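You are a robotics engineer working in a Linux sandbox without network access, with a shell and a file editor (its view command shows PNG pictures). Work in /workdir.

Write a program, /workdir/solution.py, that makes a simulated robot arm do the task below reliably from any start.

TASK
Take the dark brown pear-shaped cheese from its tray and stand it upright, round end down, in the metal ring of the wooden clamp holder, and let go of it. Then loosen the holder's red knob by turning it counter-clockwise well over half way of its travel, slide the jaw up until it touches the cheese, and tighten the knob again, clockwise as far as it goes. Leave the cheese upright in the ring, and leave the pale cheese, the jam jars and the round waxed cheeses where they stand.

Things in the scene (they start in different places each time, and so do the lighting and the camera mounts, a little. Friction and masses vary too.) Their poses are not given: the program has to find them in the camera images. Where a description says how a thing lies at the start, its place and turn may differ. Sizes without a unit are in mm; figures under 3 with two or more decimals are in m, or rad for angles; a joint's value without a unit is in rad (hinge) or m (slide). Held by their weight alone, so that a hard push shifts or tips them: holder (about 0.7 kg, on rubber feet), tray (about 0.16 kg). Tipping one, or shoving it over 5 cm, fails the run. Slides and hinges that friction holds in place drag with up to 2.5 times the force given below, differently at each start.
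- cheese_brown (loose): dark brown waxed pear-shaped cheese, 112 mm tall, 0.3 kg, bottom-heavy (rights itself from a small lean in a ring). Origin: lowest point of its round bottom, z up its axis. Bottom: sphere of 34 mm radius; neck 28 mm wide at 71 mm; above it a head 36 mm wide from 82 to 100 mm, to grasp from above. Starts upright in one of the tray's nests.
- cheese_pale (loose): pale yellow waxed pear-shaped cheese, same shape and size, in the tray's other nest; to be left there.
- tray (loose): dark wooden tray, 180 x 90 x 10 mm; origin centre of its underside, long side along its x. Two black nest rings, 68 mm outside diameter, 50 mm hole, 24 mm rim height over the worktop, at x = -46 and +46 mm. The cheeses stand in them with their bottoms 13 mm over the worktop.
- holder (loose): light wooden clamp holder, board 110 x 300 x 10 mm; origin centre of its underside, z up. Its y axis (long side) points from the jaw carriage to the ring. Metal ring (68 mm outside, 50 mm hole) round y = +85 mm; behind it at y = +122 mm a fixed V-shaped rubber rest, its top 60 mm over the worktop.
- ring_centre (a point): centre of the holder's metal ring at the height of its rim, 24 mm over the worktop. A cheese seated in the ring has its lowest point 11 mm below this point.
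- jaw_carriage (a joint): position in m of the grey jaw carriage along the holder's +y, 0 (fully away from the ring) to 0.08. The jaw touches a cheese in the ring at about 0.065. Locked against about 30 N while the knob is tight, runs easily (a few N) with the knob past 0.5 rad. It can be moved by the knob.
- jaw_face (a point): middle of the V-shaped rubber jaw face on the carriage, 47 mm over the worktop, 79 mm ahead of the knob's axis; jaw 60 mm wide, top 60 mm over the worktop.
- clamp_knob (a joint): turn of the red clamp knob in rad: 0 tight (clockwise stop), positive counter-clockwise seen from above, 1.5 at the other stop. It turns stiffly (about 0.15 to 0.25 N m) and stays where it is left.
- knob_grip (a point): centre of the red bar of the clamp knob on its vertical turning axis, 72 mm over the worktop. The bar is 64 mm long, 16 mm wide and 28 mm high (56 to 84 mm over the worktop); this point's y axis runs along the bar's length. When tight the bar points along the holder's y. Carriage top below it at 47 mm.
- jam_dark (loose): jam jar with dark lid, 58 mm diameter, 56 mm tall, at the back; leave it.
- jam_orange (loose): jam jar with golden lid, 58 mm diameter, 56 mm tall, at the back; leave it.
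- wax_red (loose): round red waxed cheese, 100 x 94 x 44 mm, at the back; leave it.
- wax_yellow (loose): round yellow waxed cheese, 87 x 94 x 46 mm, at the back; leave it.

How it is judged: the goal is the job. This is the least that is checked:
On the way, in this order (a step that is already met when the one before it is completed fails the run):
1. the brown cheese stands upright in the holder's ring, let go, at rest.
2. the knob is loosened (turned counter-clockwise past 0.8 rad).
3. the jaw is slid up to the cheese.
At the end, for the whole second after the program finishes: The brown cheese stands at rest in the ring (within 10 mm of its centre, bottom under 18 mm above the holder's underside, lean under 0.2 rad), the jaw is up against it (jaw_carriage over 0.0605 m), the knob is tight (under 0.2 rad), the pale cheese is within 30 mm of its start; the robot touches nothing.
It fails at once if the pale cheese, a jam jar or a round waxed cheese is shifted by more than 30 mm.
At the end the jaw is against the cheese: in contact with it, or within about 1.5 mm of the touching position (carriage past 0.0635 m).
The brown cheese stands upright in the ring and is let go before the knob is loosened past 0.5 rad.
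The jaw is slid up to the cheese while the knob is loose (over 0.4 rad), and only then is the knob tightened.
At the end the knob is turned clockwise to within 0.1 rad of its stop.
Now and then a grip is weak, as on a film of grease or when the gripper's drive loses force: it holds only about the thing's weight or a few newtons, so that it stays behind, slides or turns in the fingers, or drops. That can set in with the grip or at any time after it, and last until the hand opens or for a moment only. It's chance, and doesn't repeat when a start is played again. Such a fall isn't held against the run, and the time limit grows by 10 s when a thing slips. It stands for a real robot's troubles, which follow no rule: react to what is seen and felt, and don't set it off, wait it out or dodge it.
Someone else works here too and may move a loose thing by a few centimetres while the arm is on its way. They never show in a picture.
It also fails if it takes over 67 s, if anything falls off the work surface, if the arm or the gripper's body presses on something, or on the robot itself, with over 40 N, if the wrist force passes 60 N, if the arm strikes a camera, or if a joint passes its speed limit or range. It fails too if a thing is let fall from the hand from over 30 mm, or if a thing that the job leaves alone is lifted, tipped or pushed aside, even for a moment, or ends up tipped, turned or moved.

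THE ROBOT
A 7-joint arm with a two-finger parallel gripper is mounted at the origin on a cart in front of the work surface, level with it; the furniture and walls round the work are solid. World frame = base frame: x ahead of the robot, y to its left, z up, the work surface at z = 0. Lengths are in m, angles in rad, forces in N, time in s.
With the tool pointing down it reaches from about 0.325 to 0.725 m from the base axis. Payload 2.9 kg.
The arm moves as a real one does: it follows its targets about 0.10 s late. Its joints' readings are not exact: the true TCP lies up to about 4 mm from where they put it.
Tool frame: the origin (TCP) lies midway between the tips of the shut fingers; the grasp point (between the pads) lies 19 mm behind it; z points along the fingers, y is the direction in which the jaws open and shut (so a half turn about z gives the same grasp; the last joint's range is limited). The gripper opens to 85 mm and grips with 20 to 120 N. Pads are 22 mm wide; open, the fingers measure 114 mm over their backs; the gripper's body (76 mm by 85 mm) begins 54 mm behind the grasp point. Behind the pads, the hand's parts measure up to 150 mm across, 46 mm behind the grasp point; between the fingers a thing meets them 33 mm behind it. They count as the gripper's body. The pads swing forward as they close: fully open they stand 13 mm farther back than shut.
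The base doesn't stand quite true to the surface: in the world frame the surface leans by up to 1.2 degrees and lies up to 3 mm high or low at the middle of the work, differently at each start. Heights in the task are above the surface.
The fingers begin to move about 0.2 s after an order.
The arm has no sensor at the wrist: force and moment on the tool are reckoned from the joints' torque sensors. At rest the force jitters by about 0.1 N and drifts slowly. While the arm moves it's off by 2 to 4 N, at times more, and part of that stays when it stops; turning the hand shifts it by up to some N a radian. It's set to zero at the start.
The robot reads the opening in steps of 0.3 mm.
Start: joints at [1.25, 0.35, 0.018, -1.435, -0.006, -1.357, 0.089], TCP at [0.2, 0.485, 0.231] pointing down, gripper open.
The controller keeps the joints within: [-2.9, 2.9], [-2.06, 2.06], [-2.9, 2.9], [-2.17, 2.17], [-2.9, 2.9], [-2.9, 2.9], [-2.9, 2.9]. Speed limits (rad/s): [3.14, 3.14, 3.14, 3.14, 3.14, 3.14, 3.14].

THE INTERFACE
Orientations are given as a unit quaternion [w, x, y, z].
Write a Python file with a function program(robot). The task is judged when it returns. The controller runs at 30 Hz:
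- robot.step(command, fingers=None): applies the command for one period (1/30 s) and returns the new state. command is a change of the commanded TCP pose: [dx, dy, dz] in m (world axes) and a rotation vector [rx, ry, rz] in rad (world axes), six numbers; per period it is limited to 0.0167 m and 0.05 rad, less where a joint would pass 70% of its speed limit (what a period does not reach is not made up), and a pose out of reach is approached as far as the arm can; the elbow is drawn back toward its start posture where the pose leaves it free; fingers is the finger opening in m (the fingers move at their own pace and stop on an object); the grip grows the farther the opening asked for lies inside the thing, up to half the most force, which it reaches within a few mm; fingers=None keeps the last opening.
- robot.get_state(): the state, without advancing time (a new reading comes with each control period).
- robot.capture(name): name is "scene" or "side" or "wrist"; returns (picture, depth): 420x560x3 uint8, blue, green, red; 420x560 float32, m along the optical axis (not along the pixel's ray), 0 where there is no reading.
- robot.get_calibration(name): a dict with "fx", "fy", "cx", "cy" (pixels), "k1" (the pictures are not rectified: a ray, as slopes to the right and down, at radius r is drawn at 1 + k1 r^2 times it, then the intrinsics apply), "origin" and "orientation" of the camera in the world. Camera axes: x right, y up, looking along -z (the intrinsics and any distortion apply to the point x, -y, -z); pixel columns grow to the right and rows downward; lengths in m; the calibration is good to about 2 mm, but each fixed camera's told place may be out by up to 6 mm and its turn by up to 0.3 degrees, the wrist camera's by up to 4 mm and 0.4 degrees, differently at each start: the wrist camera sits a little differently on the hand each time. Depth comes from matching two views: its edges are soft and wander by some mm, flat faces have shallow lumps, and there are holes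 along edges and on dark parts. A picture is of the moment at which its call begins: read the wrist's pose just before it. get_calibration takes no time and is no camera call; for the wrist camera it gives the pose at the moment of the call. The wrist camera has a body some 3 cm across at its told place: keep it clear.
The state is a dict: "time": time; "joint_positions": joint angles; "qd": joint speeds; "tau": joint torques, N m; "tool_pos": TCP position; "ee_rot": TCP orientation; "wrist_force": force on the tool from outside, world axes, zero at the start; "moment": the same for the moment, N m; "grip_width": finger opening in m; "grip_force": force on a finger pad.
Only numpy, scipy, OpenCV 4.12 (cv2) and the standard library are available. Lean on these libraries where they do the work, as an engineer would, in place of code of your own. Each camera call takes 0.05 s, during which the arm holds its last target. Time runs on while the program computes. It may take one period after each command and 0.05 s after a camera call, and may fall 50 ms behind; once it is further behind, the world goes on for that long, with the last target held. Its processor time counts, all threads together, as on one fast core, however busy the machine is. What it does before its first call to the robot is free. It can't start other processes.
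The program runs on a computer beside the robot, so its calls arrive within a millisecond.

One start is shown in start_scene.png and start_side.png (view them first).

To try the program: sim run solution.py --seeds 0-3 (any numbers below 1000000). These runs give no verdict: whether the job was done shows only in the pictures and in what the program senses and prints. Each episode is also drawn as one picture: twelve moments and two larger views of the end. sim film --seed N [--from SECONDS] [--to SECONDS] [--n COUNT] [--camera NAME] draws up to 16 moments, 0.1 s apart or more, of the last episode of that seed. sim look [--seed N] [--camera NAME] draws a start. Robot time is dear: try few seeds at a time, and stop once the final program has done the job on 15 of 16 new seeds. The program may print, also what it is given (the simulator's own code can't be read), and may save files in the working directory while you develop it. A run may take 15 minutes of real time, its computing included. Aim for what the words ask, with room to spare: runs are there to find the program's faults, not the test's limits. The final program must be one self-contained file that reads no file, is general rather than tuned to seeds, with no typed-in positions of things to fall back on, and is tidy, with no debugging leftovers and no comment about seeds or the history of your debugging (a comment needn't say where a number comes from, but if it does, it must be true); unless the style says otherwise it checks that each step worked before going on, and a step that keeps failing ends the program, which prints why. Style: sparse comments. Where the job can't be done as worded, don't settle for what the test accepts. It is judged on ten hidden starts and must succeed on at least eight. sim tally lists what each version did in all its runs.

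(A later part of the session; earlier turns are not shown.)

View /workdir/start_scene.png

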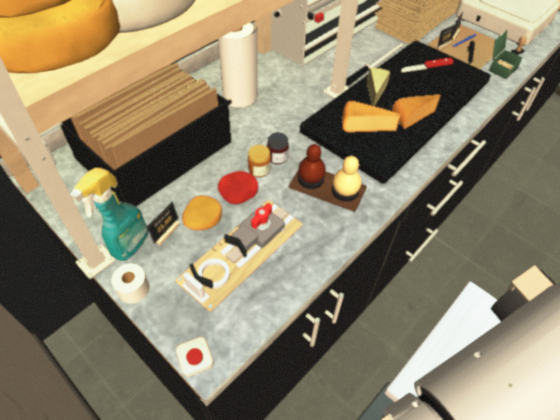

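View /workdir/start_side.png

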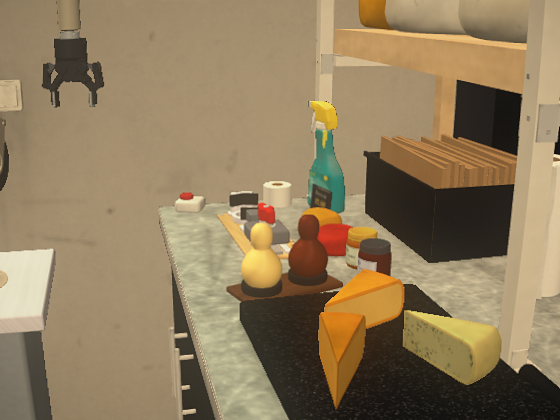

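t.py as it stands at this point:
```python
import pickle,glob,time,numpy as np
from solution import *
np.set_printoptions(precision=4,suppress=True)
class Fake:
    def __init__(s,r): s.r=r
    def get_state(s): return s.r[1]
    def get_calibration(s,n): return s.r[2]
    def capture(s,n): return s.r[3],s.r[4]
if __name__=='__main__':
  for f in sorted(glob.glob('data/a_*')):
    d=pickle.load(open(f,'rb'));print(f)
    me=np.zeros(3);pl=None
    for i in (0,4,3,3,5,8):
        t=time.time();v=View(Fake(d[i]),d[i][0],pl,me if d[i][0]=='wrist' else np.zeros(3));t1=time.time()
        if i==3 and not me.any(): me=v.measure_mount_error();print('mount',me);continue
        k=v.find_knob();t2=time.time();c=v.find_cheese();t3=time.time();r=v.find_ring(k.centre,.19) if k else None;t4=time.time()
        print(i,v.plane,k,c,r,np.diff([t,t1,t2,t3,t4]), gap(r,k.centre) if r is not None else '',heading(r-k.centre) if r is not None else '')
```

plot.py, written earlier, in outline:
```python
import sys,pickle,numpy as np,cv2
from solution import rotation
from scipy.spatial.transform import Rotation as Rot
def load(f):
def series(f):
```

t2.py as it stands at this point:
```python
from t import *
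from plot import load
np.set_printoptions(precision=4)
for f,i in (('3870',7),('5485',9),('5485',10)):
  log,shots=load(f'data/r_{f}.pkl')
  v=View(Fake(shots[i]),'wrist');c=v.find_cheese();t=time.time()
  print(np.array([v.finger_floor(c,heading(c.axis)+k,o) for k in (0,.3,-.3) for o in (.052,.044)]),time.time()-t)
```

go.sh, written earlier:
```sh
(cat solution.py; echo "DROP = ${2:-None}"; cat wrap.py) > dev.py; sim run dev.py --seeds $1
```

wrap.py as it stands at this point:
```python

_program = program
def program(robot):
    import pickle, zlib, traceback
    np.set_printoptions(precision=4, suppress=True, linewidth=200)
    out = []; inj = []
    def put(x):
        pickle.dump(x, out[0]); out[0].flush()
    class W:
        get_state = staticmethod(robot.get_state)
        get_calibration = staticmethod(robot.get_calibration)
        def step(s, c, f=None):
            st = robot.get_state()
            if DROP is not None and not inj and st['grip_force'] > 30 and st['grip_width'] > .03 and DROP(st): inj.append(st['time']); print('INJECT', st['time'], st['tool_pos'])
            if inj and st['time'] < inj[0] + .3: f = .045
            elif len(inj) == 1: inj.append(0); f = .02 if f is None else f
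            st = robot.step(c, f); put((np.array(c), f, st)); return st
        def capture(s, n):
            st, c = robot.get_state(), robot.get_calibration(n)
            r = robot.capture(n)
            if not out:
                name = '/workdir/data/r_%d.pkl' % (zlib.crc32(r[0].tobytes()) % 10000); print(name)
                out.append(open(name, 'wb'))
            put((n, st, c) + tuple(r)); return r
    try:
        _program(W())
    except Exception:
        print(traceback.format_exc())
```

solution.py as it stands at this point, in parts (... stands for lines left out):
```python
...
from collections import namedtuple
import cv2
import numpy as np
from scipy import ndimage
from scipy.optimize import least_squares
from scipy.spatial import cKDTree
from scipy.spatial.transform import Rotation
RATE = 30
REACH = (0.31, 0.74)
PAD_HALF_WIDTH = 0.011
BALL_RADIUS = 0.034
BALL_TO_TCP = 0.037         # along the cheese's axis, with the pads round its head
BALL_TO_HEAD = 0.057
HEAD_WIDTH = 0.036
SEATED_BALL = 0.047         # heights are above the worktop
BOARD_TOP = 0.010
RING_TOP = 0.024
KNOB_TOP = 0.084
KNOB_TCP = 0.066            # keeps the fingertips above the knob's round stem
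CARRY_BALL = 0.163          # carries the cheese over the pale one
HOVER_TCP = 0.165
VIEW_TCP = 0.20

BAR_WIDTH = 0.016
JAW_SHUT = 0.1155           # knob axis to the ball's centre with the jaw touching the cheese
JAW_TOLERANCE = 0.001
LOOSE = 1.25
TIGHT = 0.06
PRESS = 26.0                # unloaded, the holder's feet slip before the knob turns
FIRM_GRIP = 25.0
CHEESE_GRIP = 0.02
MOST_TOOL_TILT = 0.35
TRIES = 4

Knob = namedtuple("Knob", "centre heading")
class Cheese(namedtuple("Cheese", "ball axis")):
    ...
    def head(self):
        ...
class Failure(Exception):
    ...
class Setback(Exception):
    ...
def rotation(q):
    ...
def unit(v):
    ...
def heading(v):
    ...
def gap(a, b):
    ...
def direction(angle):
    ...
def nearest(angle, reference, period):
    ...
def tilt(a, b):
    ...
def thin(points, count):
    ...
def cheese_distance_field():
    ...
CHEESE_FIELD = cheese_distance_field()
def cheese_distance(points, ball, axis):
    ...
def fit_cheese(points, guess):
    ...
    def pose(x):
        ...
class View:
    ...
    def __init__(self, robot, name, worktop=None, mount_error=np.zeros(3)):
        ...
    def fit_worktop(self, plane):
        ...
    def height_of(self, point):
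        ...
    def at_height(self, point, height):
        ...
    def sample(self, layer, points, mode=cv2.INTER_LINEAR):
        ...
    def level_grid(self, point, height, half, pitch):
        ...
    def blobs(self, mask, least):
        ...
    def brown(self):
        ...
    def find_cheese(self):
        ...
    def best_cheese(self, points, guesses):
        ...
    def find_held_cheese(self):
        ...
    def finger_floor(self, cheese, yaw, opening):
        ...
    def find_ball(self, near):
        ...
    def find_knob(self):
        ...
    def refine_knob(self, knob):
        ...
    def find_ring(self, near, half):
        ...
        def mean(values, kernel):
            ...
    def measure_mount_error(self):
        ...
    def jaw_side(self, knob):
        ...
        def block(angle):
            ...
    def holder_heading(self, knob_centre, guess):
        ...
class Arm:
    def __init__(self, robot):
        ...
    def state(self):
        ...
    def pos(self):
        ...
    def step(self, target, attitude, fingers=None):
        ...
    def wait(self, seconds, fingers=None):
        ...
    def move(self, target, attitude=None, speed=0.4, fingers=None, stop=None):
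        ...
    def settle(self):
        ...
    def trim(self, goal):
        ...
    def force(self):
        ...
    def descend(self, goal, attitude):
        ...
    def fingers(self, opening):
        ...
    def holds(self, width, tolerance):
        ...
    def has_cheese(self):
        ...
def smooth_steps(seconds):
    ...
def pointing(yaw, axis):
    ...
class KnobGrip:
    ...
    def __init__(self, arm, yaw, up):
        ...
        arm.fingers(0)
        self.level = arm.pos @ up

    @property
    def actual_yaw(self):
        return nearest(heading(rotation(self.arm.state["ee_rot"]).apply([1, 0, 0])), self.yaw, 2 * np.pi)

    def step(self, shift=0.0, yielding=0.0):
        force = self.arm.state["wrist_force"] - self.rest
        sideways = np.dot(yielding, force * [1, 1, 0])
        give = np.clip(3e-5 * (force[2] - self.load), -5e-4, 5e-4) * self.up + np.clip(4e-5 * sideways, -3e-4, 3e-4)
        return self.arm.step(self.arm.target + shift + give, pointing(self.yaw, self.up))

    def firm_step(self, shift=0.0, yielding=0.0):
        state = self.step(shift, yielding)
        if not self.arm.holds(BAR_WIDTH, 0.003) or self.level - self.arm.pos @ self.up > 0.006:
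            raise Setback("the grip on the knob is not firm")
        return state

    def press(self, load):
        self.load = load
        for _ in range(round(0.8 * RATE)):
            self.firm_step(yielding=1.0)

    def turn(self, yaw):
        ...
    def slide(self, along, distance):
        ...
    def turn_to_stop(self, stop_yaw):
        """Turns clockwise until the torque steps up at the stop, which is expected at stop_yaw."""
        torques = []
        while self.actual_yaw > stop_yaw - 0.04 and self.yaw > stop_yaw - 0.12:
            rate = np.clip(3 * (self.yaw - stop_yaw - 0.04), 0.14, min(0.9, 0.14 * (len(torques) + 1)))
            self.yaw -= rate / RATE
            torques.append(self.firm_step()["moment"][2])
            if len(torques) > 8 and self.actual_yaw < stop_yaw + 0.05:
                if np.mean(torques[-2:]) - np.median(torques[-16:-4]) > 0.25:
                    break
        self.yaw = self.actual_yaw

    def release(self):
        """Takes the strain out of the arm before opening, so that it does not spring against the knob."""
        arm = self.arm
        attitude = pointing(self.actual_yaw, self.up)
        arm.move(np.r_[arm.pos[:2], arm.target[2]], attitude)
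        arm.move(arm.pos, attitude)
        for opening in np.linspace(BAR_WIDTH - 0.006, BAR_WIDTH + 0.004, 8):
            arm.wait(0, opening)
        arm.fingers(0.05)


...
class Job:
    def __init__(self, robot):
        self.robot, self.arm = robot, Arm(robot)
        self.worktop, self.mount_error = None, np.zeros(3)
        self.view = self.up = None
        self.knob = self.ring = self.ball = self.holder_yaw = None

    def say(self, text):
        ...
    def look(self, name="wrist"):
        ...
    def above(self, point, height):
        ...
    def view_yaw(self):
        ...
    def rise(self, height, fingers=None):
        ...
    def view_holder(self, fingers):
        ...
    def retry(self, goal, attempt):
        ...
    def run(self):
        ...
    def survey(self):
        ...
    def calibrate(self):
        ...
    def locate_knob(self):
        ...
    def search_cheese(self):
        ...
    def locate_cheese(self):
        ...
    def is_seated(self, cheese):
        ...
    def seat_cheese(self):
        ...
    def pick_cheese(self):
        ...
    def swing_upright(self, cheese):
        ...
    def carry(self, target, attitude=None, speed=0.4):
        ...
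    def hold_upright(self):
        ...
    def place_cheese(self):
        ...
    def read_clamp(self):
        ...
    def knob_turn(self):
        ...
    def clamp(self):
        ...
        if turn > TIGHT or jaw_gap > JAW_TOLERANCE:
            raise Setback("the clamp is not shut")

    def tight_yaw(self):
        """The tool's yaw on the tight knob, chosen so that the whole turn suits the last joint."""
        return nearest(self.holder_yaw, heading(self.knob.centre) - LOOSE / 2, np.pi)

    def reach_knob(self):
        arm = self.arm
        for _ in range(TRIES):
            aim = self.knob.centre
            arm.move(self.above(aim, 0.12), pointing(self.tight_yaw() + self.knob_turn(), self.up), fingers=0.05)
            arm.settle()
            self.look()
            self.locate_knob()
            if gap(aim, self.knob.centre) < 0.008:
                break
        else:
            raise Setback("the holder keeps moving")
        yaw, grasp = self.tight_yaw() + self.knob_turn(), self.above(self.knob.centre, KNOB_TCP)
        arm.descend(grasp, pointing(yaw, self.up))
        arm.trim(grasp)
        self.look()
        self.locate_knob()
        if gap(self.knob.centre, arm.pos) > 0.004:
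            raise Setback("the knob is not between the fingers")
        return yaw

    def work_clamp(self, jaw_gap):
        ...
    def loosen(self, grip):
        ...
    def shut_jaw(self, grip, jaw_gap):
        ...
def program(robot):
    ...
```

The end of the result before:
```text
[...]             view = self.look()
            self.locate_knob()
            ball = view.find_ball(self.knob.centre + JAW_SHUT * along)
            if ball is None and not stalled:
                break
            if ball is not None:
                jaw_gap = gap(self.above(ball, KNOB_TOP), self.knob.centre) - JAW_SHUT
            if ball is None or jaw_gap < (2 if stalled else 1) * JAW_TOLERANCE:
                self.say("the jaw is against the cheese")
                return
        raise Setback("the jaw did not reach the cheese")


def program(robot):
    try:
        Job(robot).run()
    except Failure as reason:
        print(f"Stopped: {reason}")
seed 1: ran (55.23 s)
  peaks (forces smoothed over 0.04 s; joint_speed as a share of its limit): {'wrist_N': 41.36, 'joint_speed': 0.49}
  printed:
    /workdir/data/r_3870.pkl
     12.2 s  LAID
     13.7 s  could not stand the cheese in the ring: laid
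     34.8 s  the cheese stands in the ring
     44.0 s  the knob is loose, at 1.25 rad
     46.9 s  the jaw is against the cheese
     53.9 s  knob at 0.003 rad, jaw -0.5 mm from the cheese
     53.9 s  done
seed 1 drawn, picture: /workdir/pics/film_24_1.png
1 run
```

```bash
cd /workdir; python3 plot.py data/r_3870.pkl 38 52
```

View /workdir/m.png

View /workdir/pics/film_24_1.png

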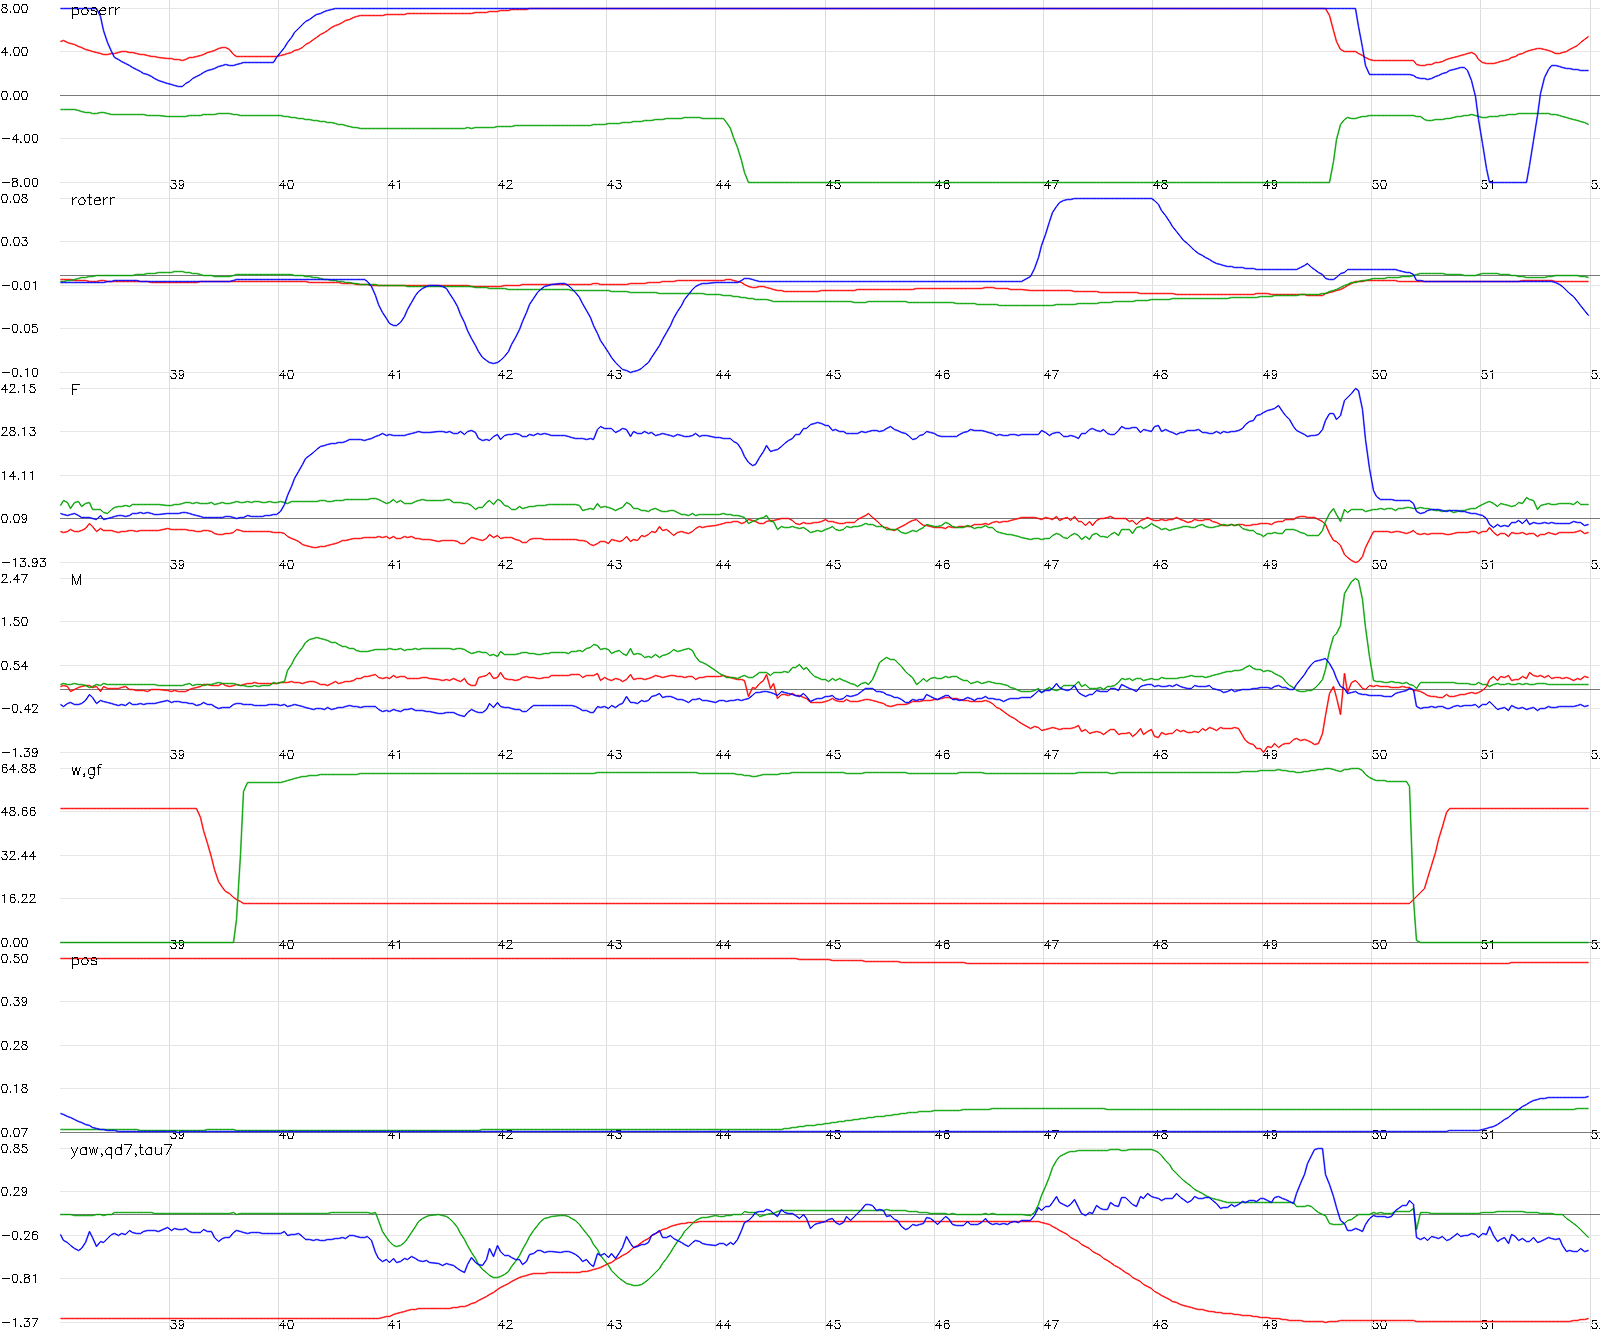

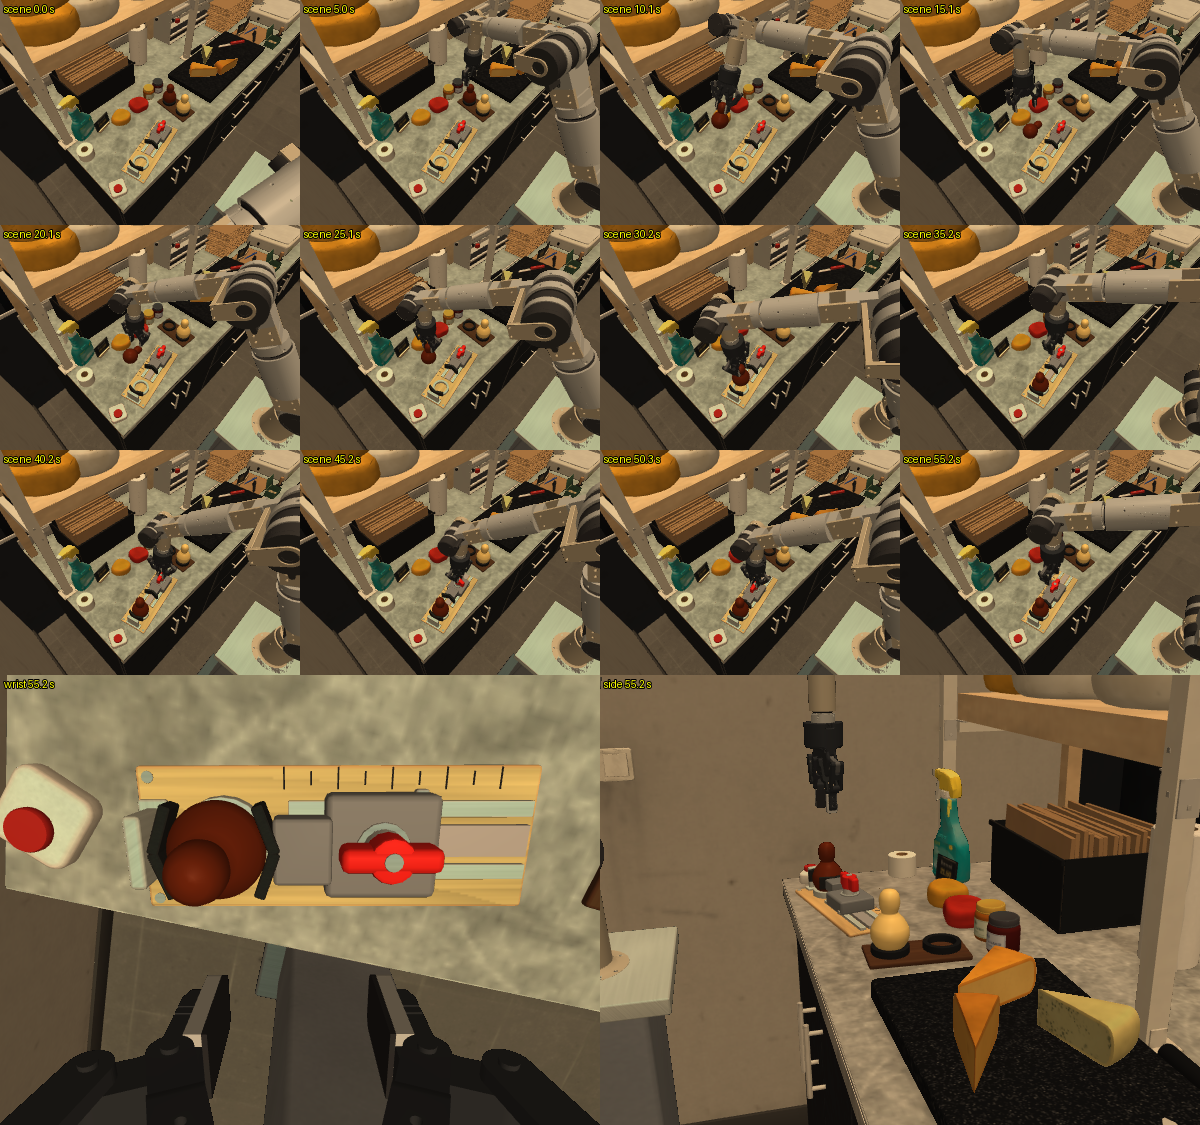

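```bash
cd /workdir; python3 - <<'E'
s=open('solution.py').read()
def rep(a,b):
    global s
    assert s.count(a)==1,a
    s=s.replace(a,b)
rep('''        arm.move(np.r_[arm.pos[:2], arm.target[2]], attitude)
        arm.move(arm.pos, attitude)
''','''        for _ in range(2):
            arm.move(arm.pos, attitude)
''')
rep('''        """The tool's yaw on the tight knob, chosen so that the whole turn suits the last joint."""
        return nearest(self.holder_yaw, heading(self.knob.centre) - LOOSE / 2, np.pi)
''','''        """The tool's yaw on the tight knob."""
        return nearest(self.holder_yaw, self.wrist_side, np.pi)
''')
rep('''    def reach_knob(self):
        arm = self.arm
''','''    def reach_knob(self):
        arm = self.arm
        # Of the two ways to hold the bar, the one that keeps the whole turn within the last joint's range.
        self.wrist_side = nearest(self.holder_yaw, heading(self.knob.centre) - 1.1, np.pi)
''')
rep("self.ball = self.holder_yaw = None","self.ball = self.holder_yaw = self.wrist_side = None")
a=s.index("    def step(self, shift=0.0");b=s.index("    def press(self")
s=s[:a]+'''    def step(self, shift=0.0, yielding=0.0):
        """One period under load; yielding (a factor or a projection) picks the sideways force to give way to."""
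        force = self.arm.state["wrist_force"] - self.rest
        sideways = np.dot(yielding, force * [1, 1, 0])
        give = np.clip(3e-5 * (force[2] - self.load), -5e-4, 5e-4) * self.up + np.clip(4e-5 * sideways, -3e-4, 3e-4)
        state = self.arm.step(self.arm.target + shift + give, pointing(self.yaw, self.up))
        if not self.arm.holds(BAR_WIDTH, 0.003) or self.level - self.arm.pos @ self.up > 0.006:
            raise Setback("the grip on the knob is not firm")
        return state

'''+s[b:]
s=s.replace("firm_step","step")
rep('''                    break
        self.yaw = self.actual_yaw
''','''                    return
''')
open('solution.py','w').write(s)
w=open('wrap.py').read()
w=w.replace("and st['grip_width'] > .03 and","and").replace("f = .045","f = .045 if inj_w[0] > .03 else .0158").replace("inj.append(st['time']);","inj.append(st['time']); inj_w.append(st['grip_width']);").replace("inj = []","inj = []; inj_w = []").replace("f = .02 if f is None else f","f = (.02 if inj_w[0] > .03 else 0) if f is None else f")
open('wrap.py','w').write(w)
E
bash go.sh 4 "lambda s: s['grip_width']<.02 and s['tool_pos'][1]>.085"; bash go.sh 6 "lambda s: s['grip_width']<.02 and s['qd'][6]>.7"
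```

```text
seed 4: ran (45.03 s)
  peaks (forces smoothed over 0.04 s; joint_speed as a share of its limit): {'wrist_N': 36.39, 'joint_speed': 0.39}
  printed:
    /workdir/data/r_5485.pkl
     16.5 s  the cheese stands in the ring
     25.4 s  the knob is loose, at 1.26 rad
    INJECT 26.5833 [0.4817 0.0851 0.0671]
     29.9 s  could not clamp the cheese: the grip on the knob is not firm
     34.4 s  the knob is loose, at 1.26 rad
     36.8 s  the jaw is against the cheese
     43.7 s  knob at 0.013 rad, jaw -1.1 mm from the cheese
     43.7 s  done
seed 4 drawn, picture: /workdir/pics/film_25_4.png
1 run
seed 6: ran (45.22 s)
  peaks (forces smoothed over 0.04 s; joint_speed as a share of its limit): {'wrist_N': 33.32, 'joint_speed': 0.39}
  printed:
    /workdir/data/r_4317.pkl
     16.9 s  the cheese stands in the ring
     25.8 s  the knob is loose, at 1.25 rad
     28.8 s  the jaw is against the cheese
    INJECT 29.1 [0.5431 0.1188 0.071 ]
     32.6 s  could not clamp the cheese: the grip on the knob is not firm
     37.8 s  the jaw is against the cheese
     43.9 s  knob at 0.055 rad, jaw 0.5 mm from the cheese
     43.9 s  done
seed 6 drawn, picture: /workdir/pics/film_26_6.png
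1 run
```

```bash
cd /workdir; python3 plot.py data/r_4317.pkl 27 42; cp m.png m2.png; cat > t2.py <<'E'
from t import *
from plot import load
np.set_printoptions(precision=4)
log,shots=load(f'data/r_4317.pkl')
for i in range(7,len(shots)):
    v=View(Fake(shots[i]),'wrist');k=v.find_knob()
    if not k: continue
    h=v.holder_heading(k.centre,1.5);b=v.find_ball(k.centre+.12*direction(h))
    print(i,'%.1f'%shots[i][1]['time'],k.centre,'%.3f %.3f'%(h,nearest(k.heading-h,.7,np.pi)),'tool %.3f'%(nearest(heading(v.tool.apply([1,0,0]))-h,.7,np.pi)),b,b is not None and gap(v.at_height(b,KNOB_TOP),k.centre))
cv2.imwrite('m.png',cv2.resize(shots[-1][3],None,fx=2,fy=2))
E
python3 t2.py
```

View /workdir/m2.png

View /workdir/m.png

```text
8 16.8 [0.5415 0.0583 0.0873] 1.509 0.094 tool 1.567 [0.5507 0.233  0.0514] 0.1748068968148618
9 16.8 [0.5415 0.0583 0.0873] 1.509 0.093 tool 1.573 [0.5509 0.2333 0.0517] 0.1751371602671962
10 19.5 [0.5388 0.0577 0.0878] 1.510 0.092 tool 0.092 None False
11 20.9 [0.5387 0.0576 0.0881] 1.510 0.087 tool 0.092 None False
12 23.2 [0.5389 0.0575 0.0881] 1.509 0.144 tool 0.149 None False
13 24.4 [0.5399 0.0575 0.0881] 1.514 0.592 tool 0.594 None False
14 25.8 [0.5412 0.0582 0.0881] 1.513 1.247 tool 1.253 None False
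15 28.8 [0.5447 0.117  0.0883] 1.514 1.247 tool 1.251 [0.5505 0.2325 0.0526] 0.1155238969872401
16 32.5 [0.5442 0.1166 0.0875] 1.528 0.926 tool 1.559 [0.5481 0.2323 0.0511] 0.11568600908217658
17 34.0 [0.5432 0.1159 0.0879] 1.528 0.926 tool 0.926 [0.5471 0.2313 0.052 ] 0.11520680399306475
18 35.3 [0.5432 0.1158 0.0882] 1.529 0.926 tool 0.924 [0.5472 0.2302 0.0527] 0.11423744418293126
19 37.8 [0.5433 0.1158 0.0883] 1.531 0.924 tool 0.926 [0.5473 0.2312 0.0526] 0.11531720747893684
20 43.9 [0.5442 0.1167 0.0875] 1.531 0.055 tool 1.572 [0.5483 0.2324 0.0512] 0.1157280114550318
```

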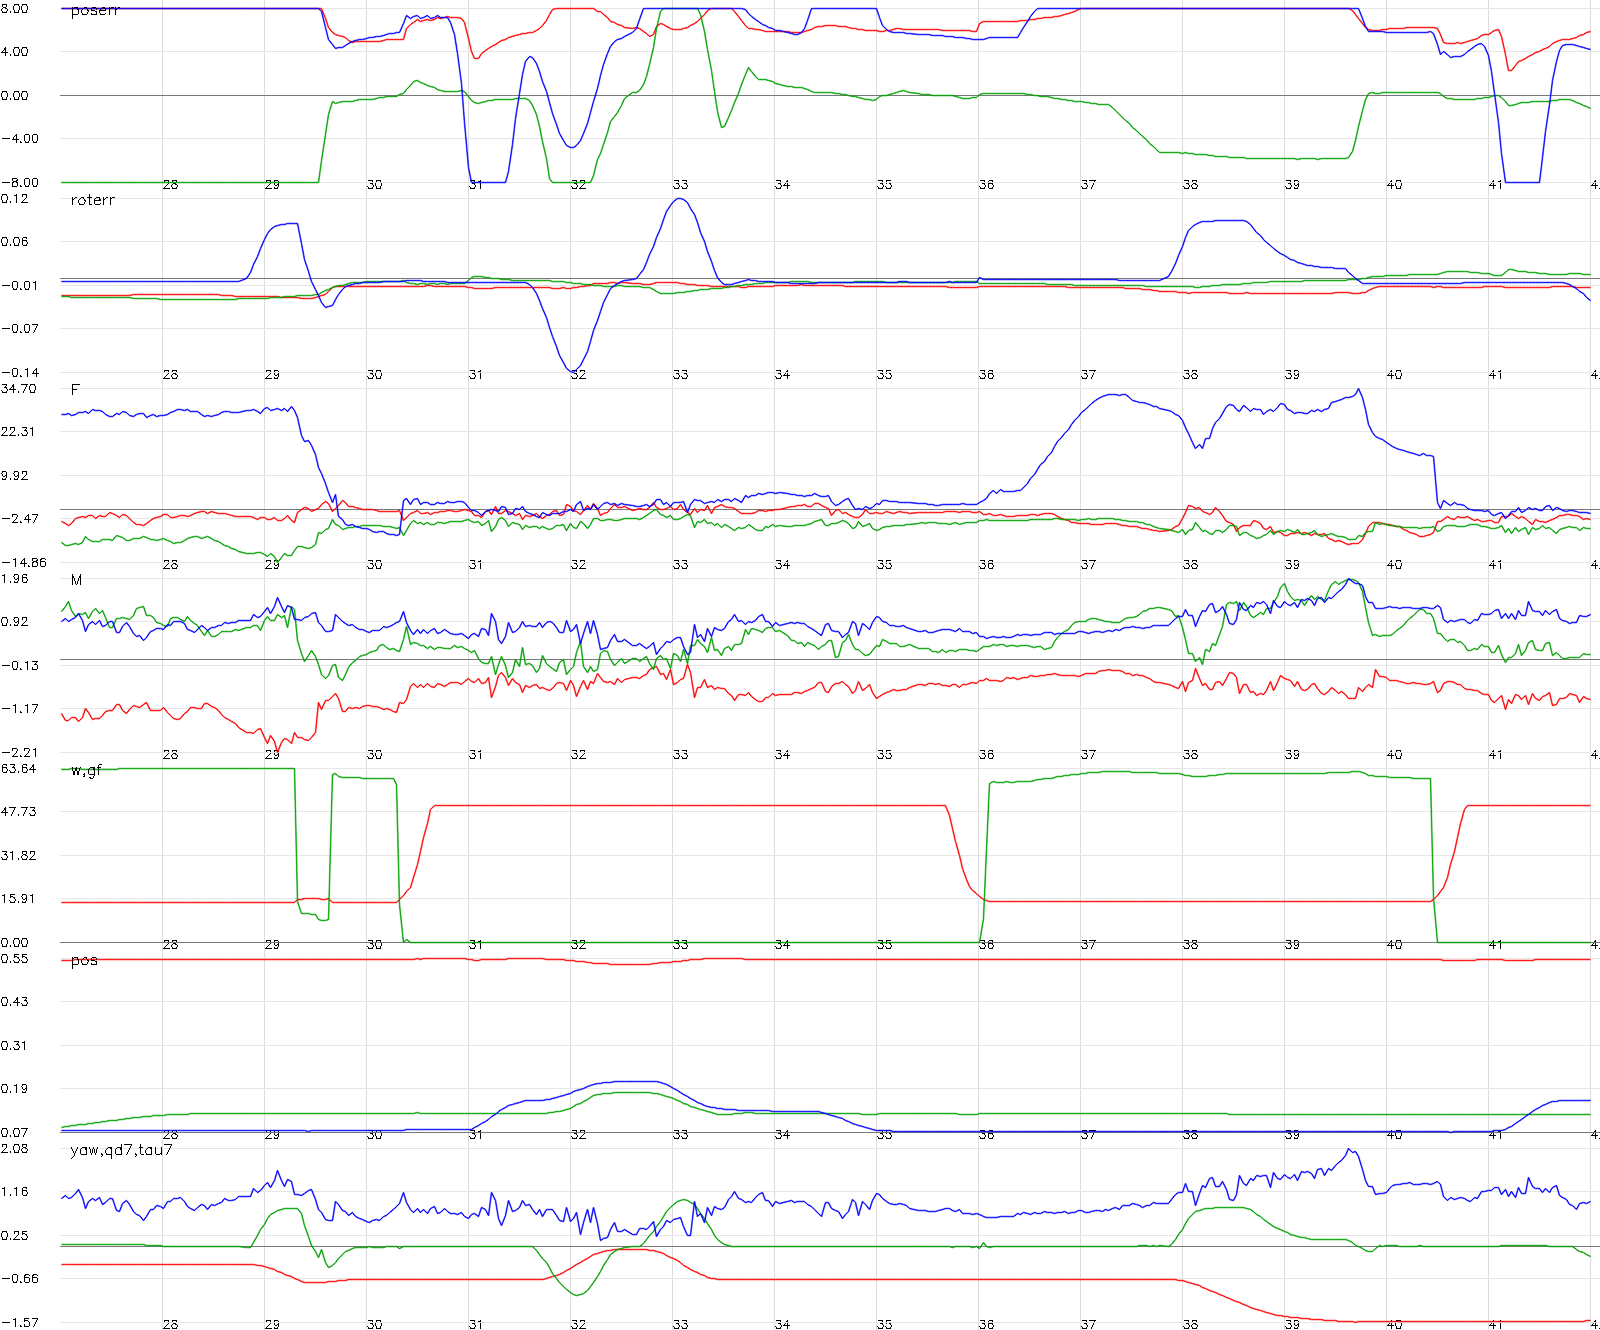

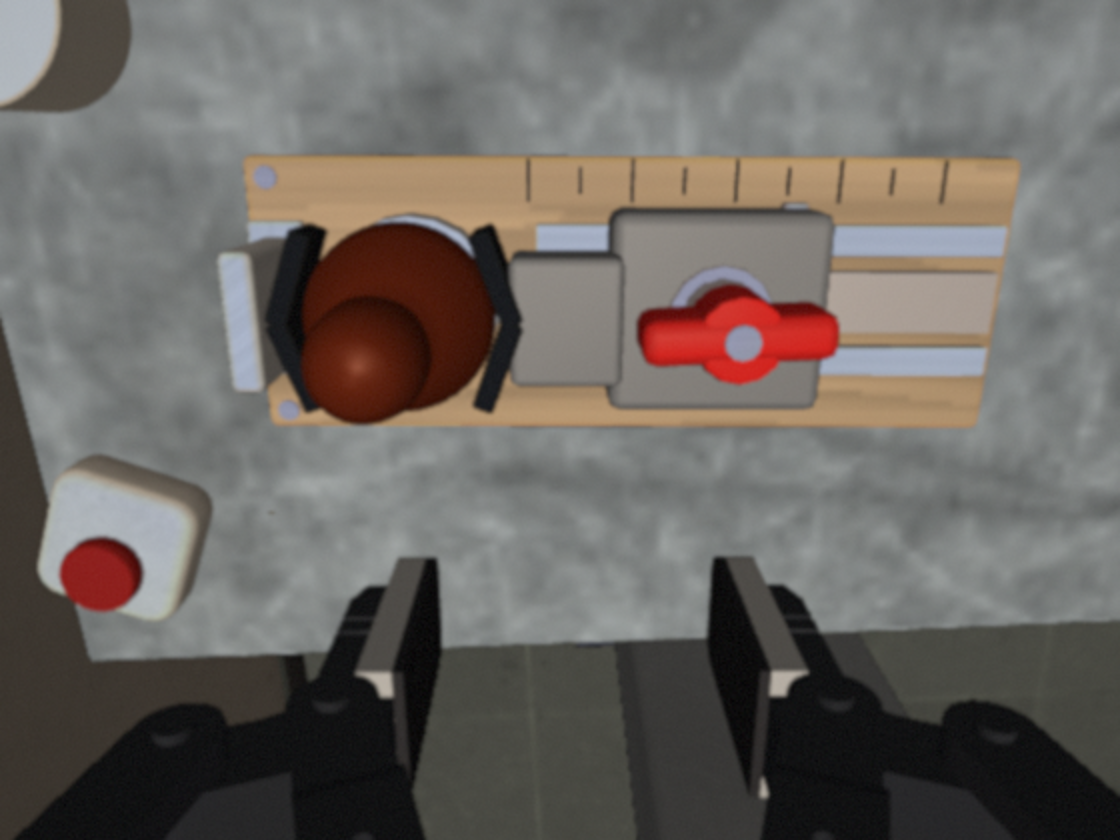

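```bash
cd /workdir; sed -i 's/self.actual_yaw < stop_yaw + 0.05:/self.actual_yaw < stop_yaw - 0.003:/; s/^TIGHT = 0.06/TIGHT = 0.05/' solution.py; rm data/r_*; bash go.sh 100-105
```

```text
seed 100: ran (36.45 s)
  peaks (forces smoothed over 0.04 s; joint_speed as a share of its limit): {'wrist_N': 36.23, 'joint_speed': 0.38}
  printed:
    /workdir/data/r_9744.pkl
     16.4 s  the cheese stands in the ring
     25.3 s  the knob is loose, at 1.25 rad
     28.1 s  the jaw is against the cheese
     35.1 s  knob at 0.009 rad, jaw -0.3 mm from the cheese
     35.1 s  done
seed 101: ran (36.38 s, 0.09 s of it while the program computed)
  peaks (forces smoothed over 0.04 s; joint_speed as a share of its limit): {'wrist_N': 36.72, 'joint_speed': 0.39}
  printed:
    /workdir/data/r_5228.pkl
     16.2 s  the cheese stands in the ring
     25.1 s  the knob is loose, at 1.26 rad
     27.9 s  the jaw is against the cheese
     35.1 s  knob at -0.006 rad, jaw -0.2 mm from the cheese
     35.1 s  done
seed 102: ran (35.72 s)
  peaks (forces smoothed over 0.04 s; joint_speed as a share of its limit): {'wrist_N': 37.01, 'joint_speed': 0.38}; upsets: ['holder was moved 26 mm at 1.4 s']
  printed:
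    /workdir/data/r_1856.pkl
     15.5 s  the cheese stands in the ring
     24.4 s  the knob is loose, at 1.25 rad
     27.4 s  the jaw is against the cheese
     34.4 s  knob at 0.004 rad, jaw -0.7 mm from the cheese
     34.4 s  done
seed 103: ran (37.63 s, 0.08 s of it while the program computed)
  peaks (forces smoothed over 0.04 s; joint_speed as a share of its limit): {'wrist_N': 35.66, 'joint_speed': 0.39}; upsets: ['holder was moved 18 mm at 1.6 s']
  printed:
    /workdir/data/r_3527.pkl
     17.2 s  the cheese stands in the ring
     26.4 s  the knob is loose, at 1.25 rad
     29.2 s  the jaw is against the cheese
     36.3 s  knob at 0.011 rad, jaw -0.0 mm from the cheese
     36.3 s  done
seed 104: ran (35.38 s)
  peaks (forces smoothed over 0.04 s; joint_speed as a share of its limit): {'wrist_N': 34.22, 'joint_speed': 0.39}
  printed:
    /workdir/data/r_4387.pkl
     15.1 s  the cheese stands in the ring
     23.9 s  the knob is loose, at 1.25 rad
     26.9 s  the jaw is against the cheese
     34.1 s  knob at 0.015 rad, jaw -0.4 mm from the cheese
     34.1 s  done
seed 105: ran (36.4 s)
  peaks (forces smoothed over 0.04 s; joint_speed as a share of its limit): {'wrist_N': 35.86, 'joint_speed': 0.39}; upsets: ['holder was moved 29 mm at 10.9 s']
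  printed:
    /workdir/data/r_2701.pkl
     16.6 s  the cheese stands in the ring
     25.5 s  the knob is loose, at 1.24 rad
     28.2 s  the jaw is against the cheese
     35.1 s  knob at -0.016 rad, jaw -0.7 mm from the cheese
     35.1 s  done
seed 100 drawn, picture: /workdir/pics/film_32_100.png
seed 101 drawn, picture: /workdir/pics/film_32_101.png
seed 102 drawn, picture: /workdir/pics/film_32_102.png
seed 103 drawn, picture: /workdir/pics/film_32_103.png
seed 104 drawn, picture: /workdir/pics/film_32_104.png
seed 105 drawn, picture: /workdir/pics/film_32_105.png
6 run
```

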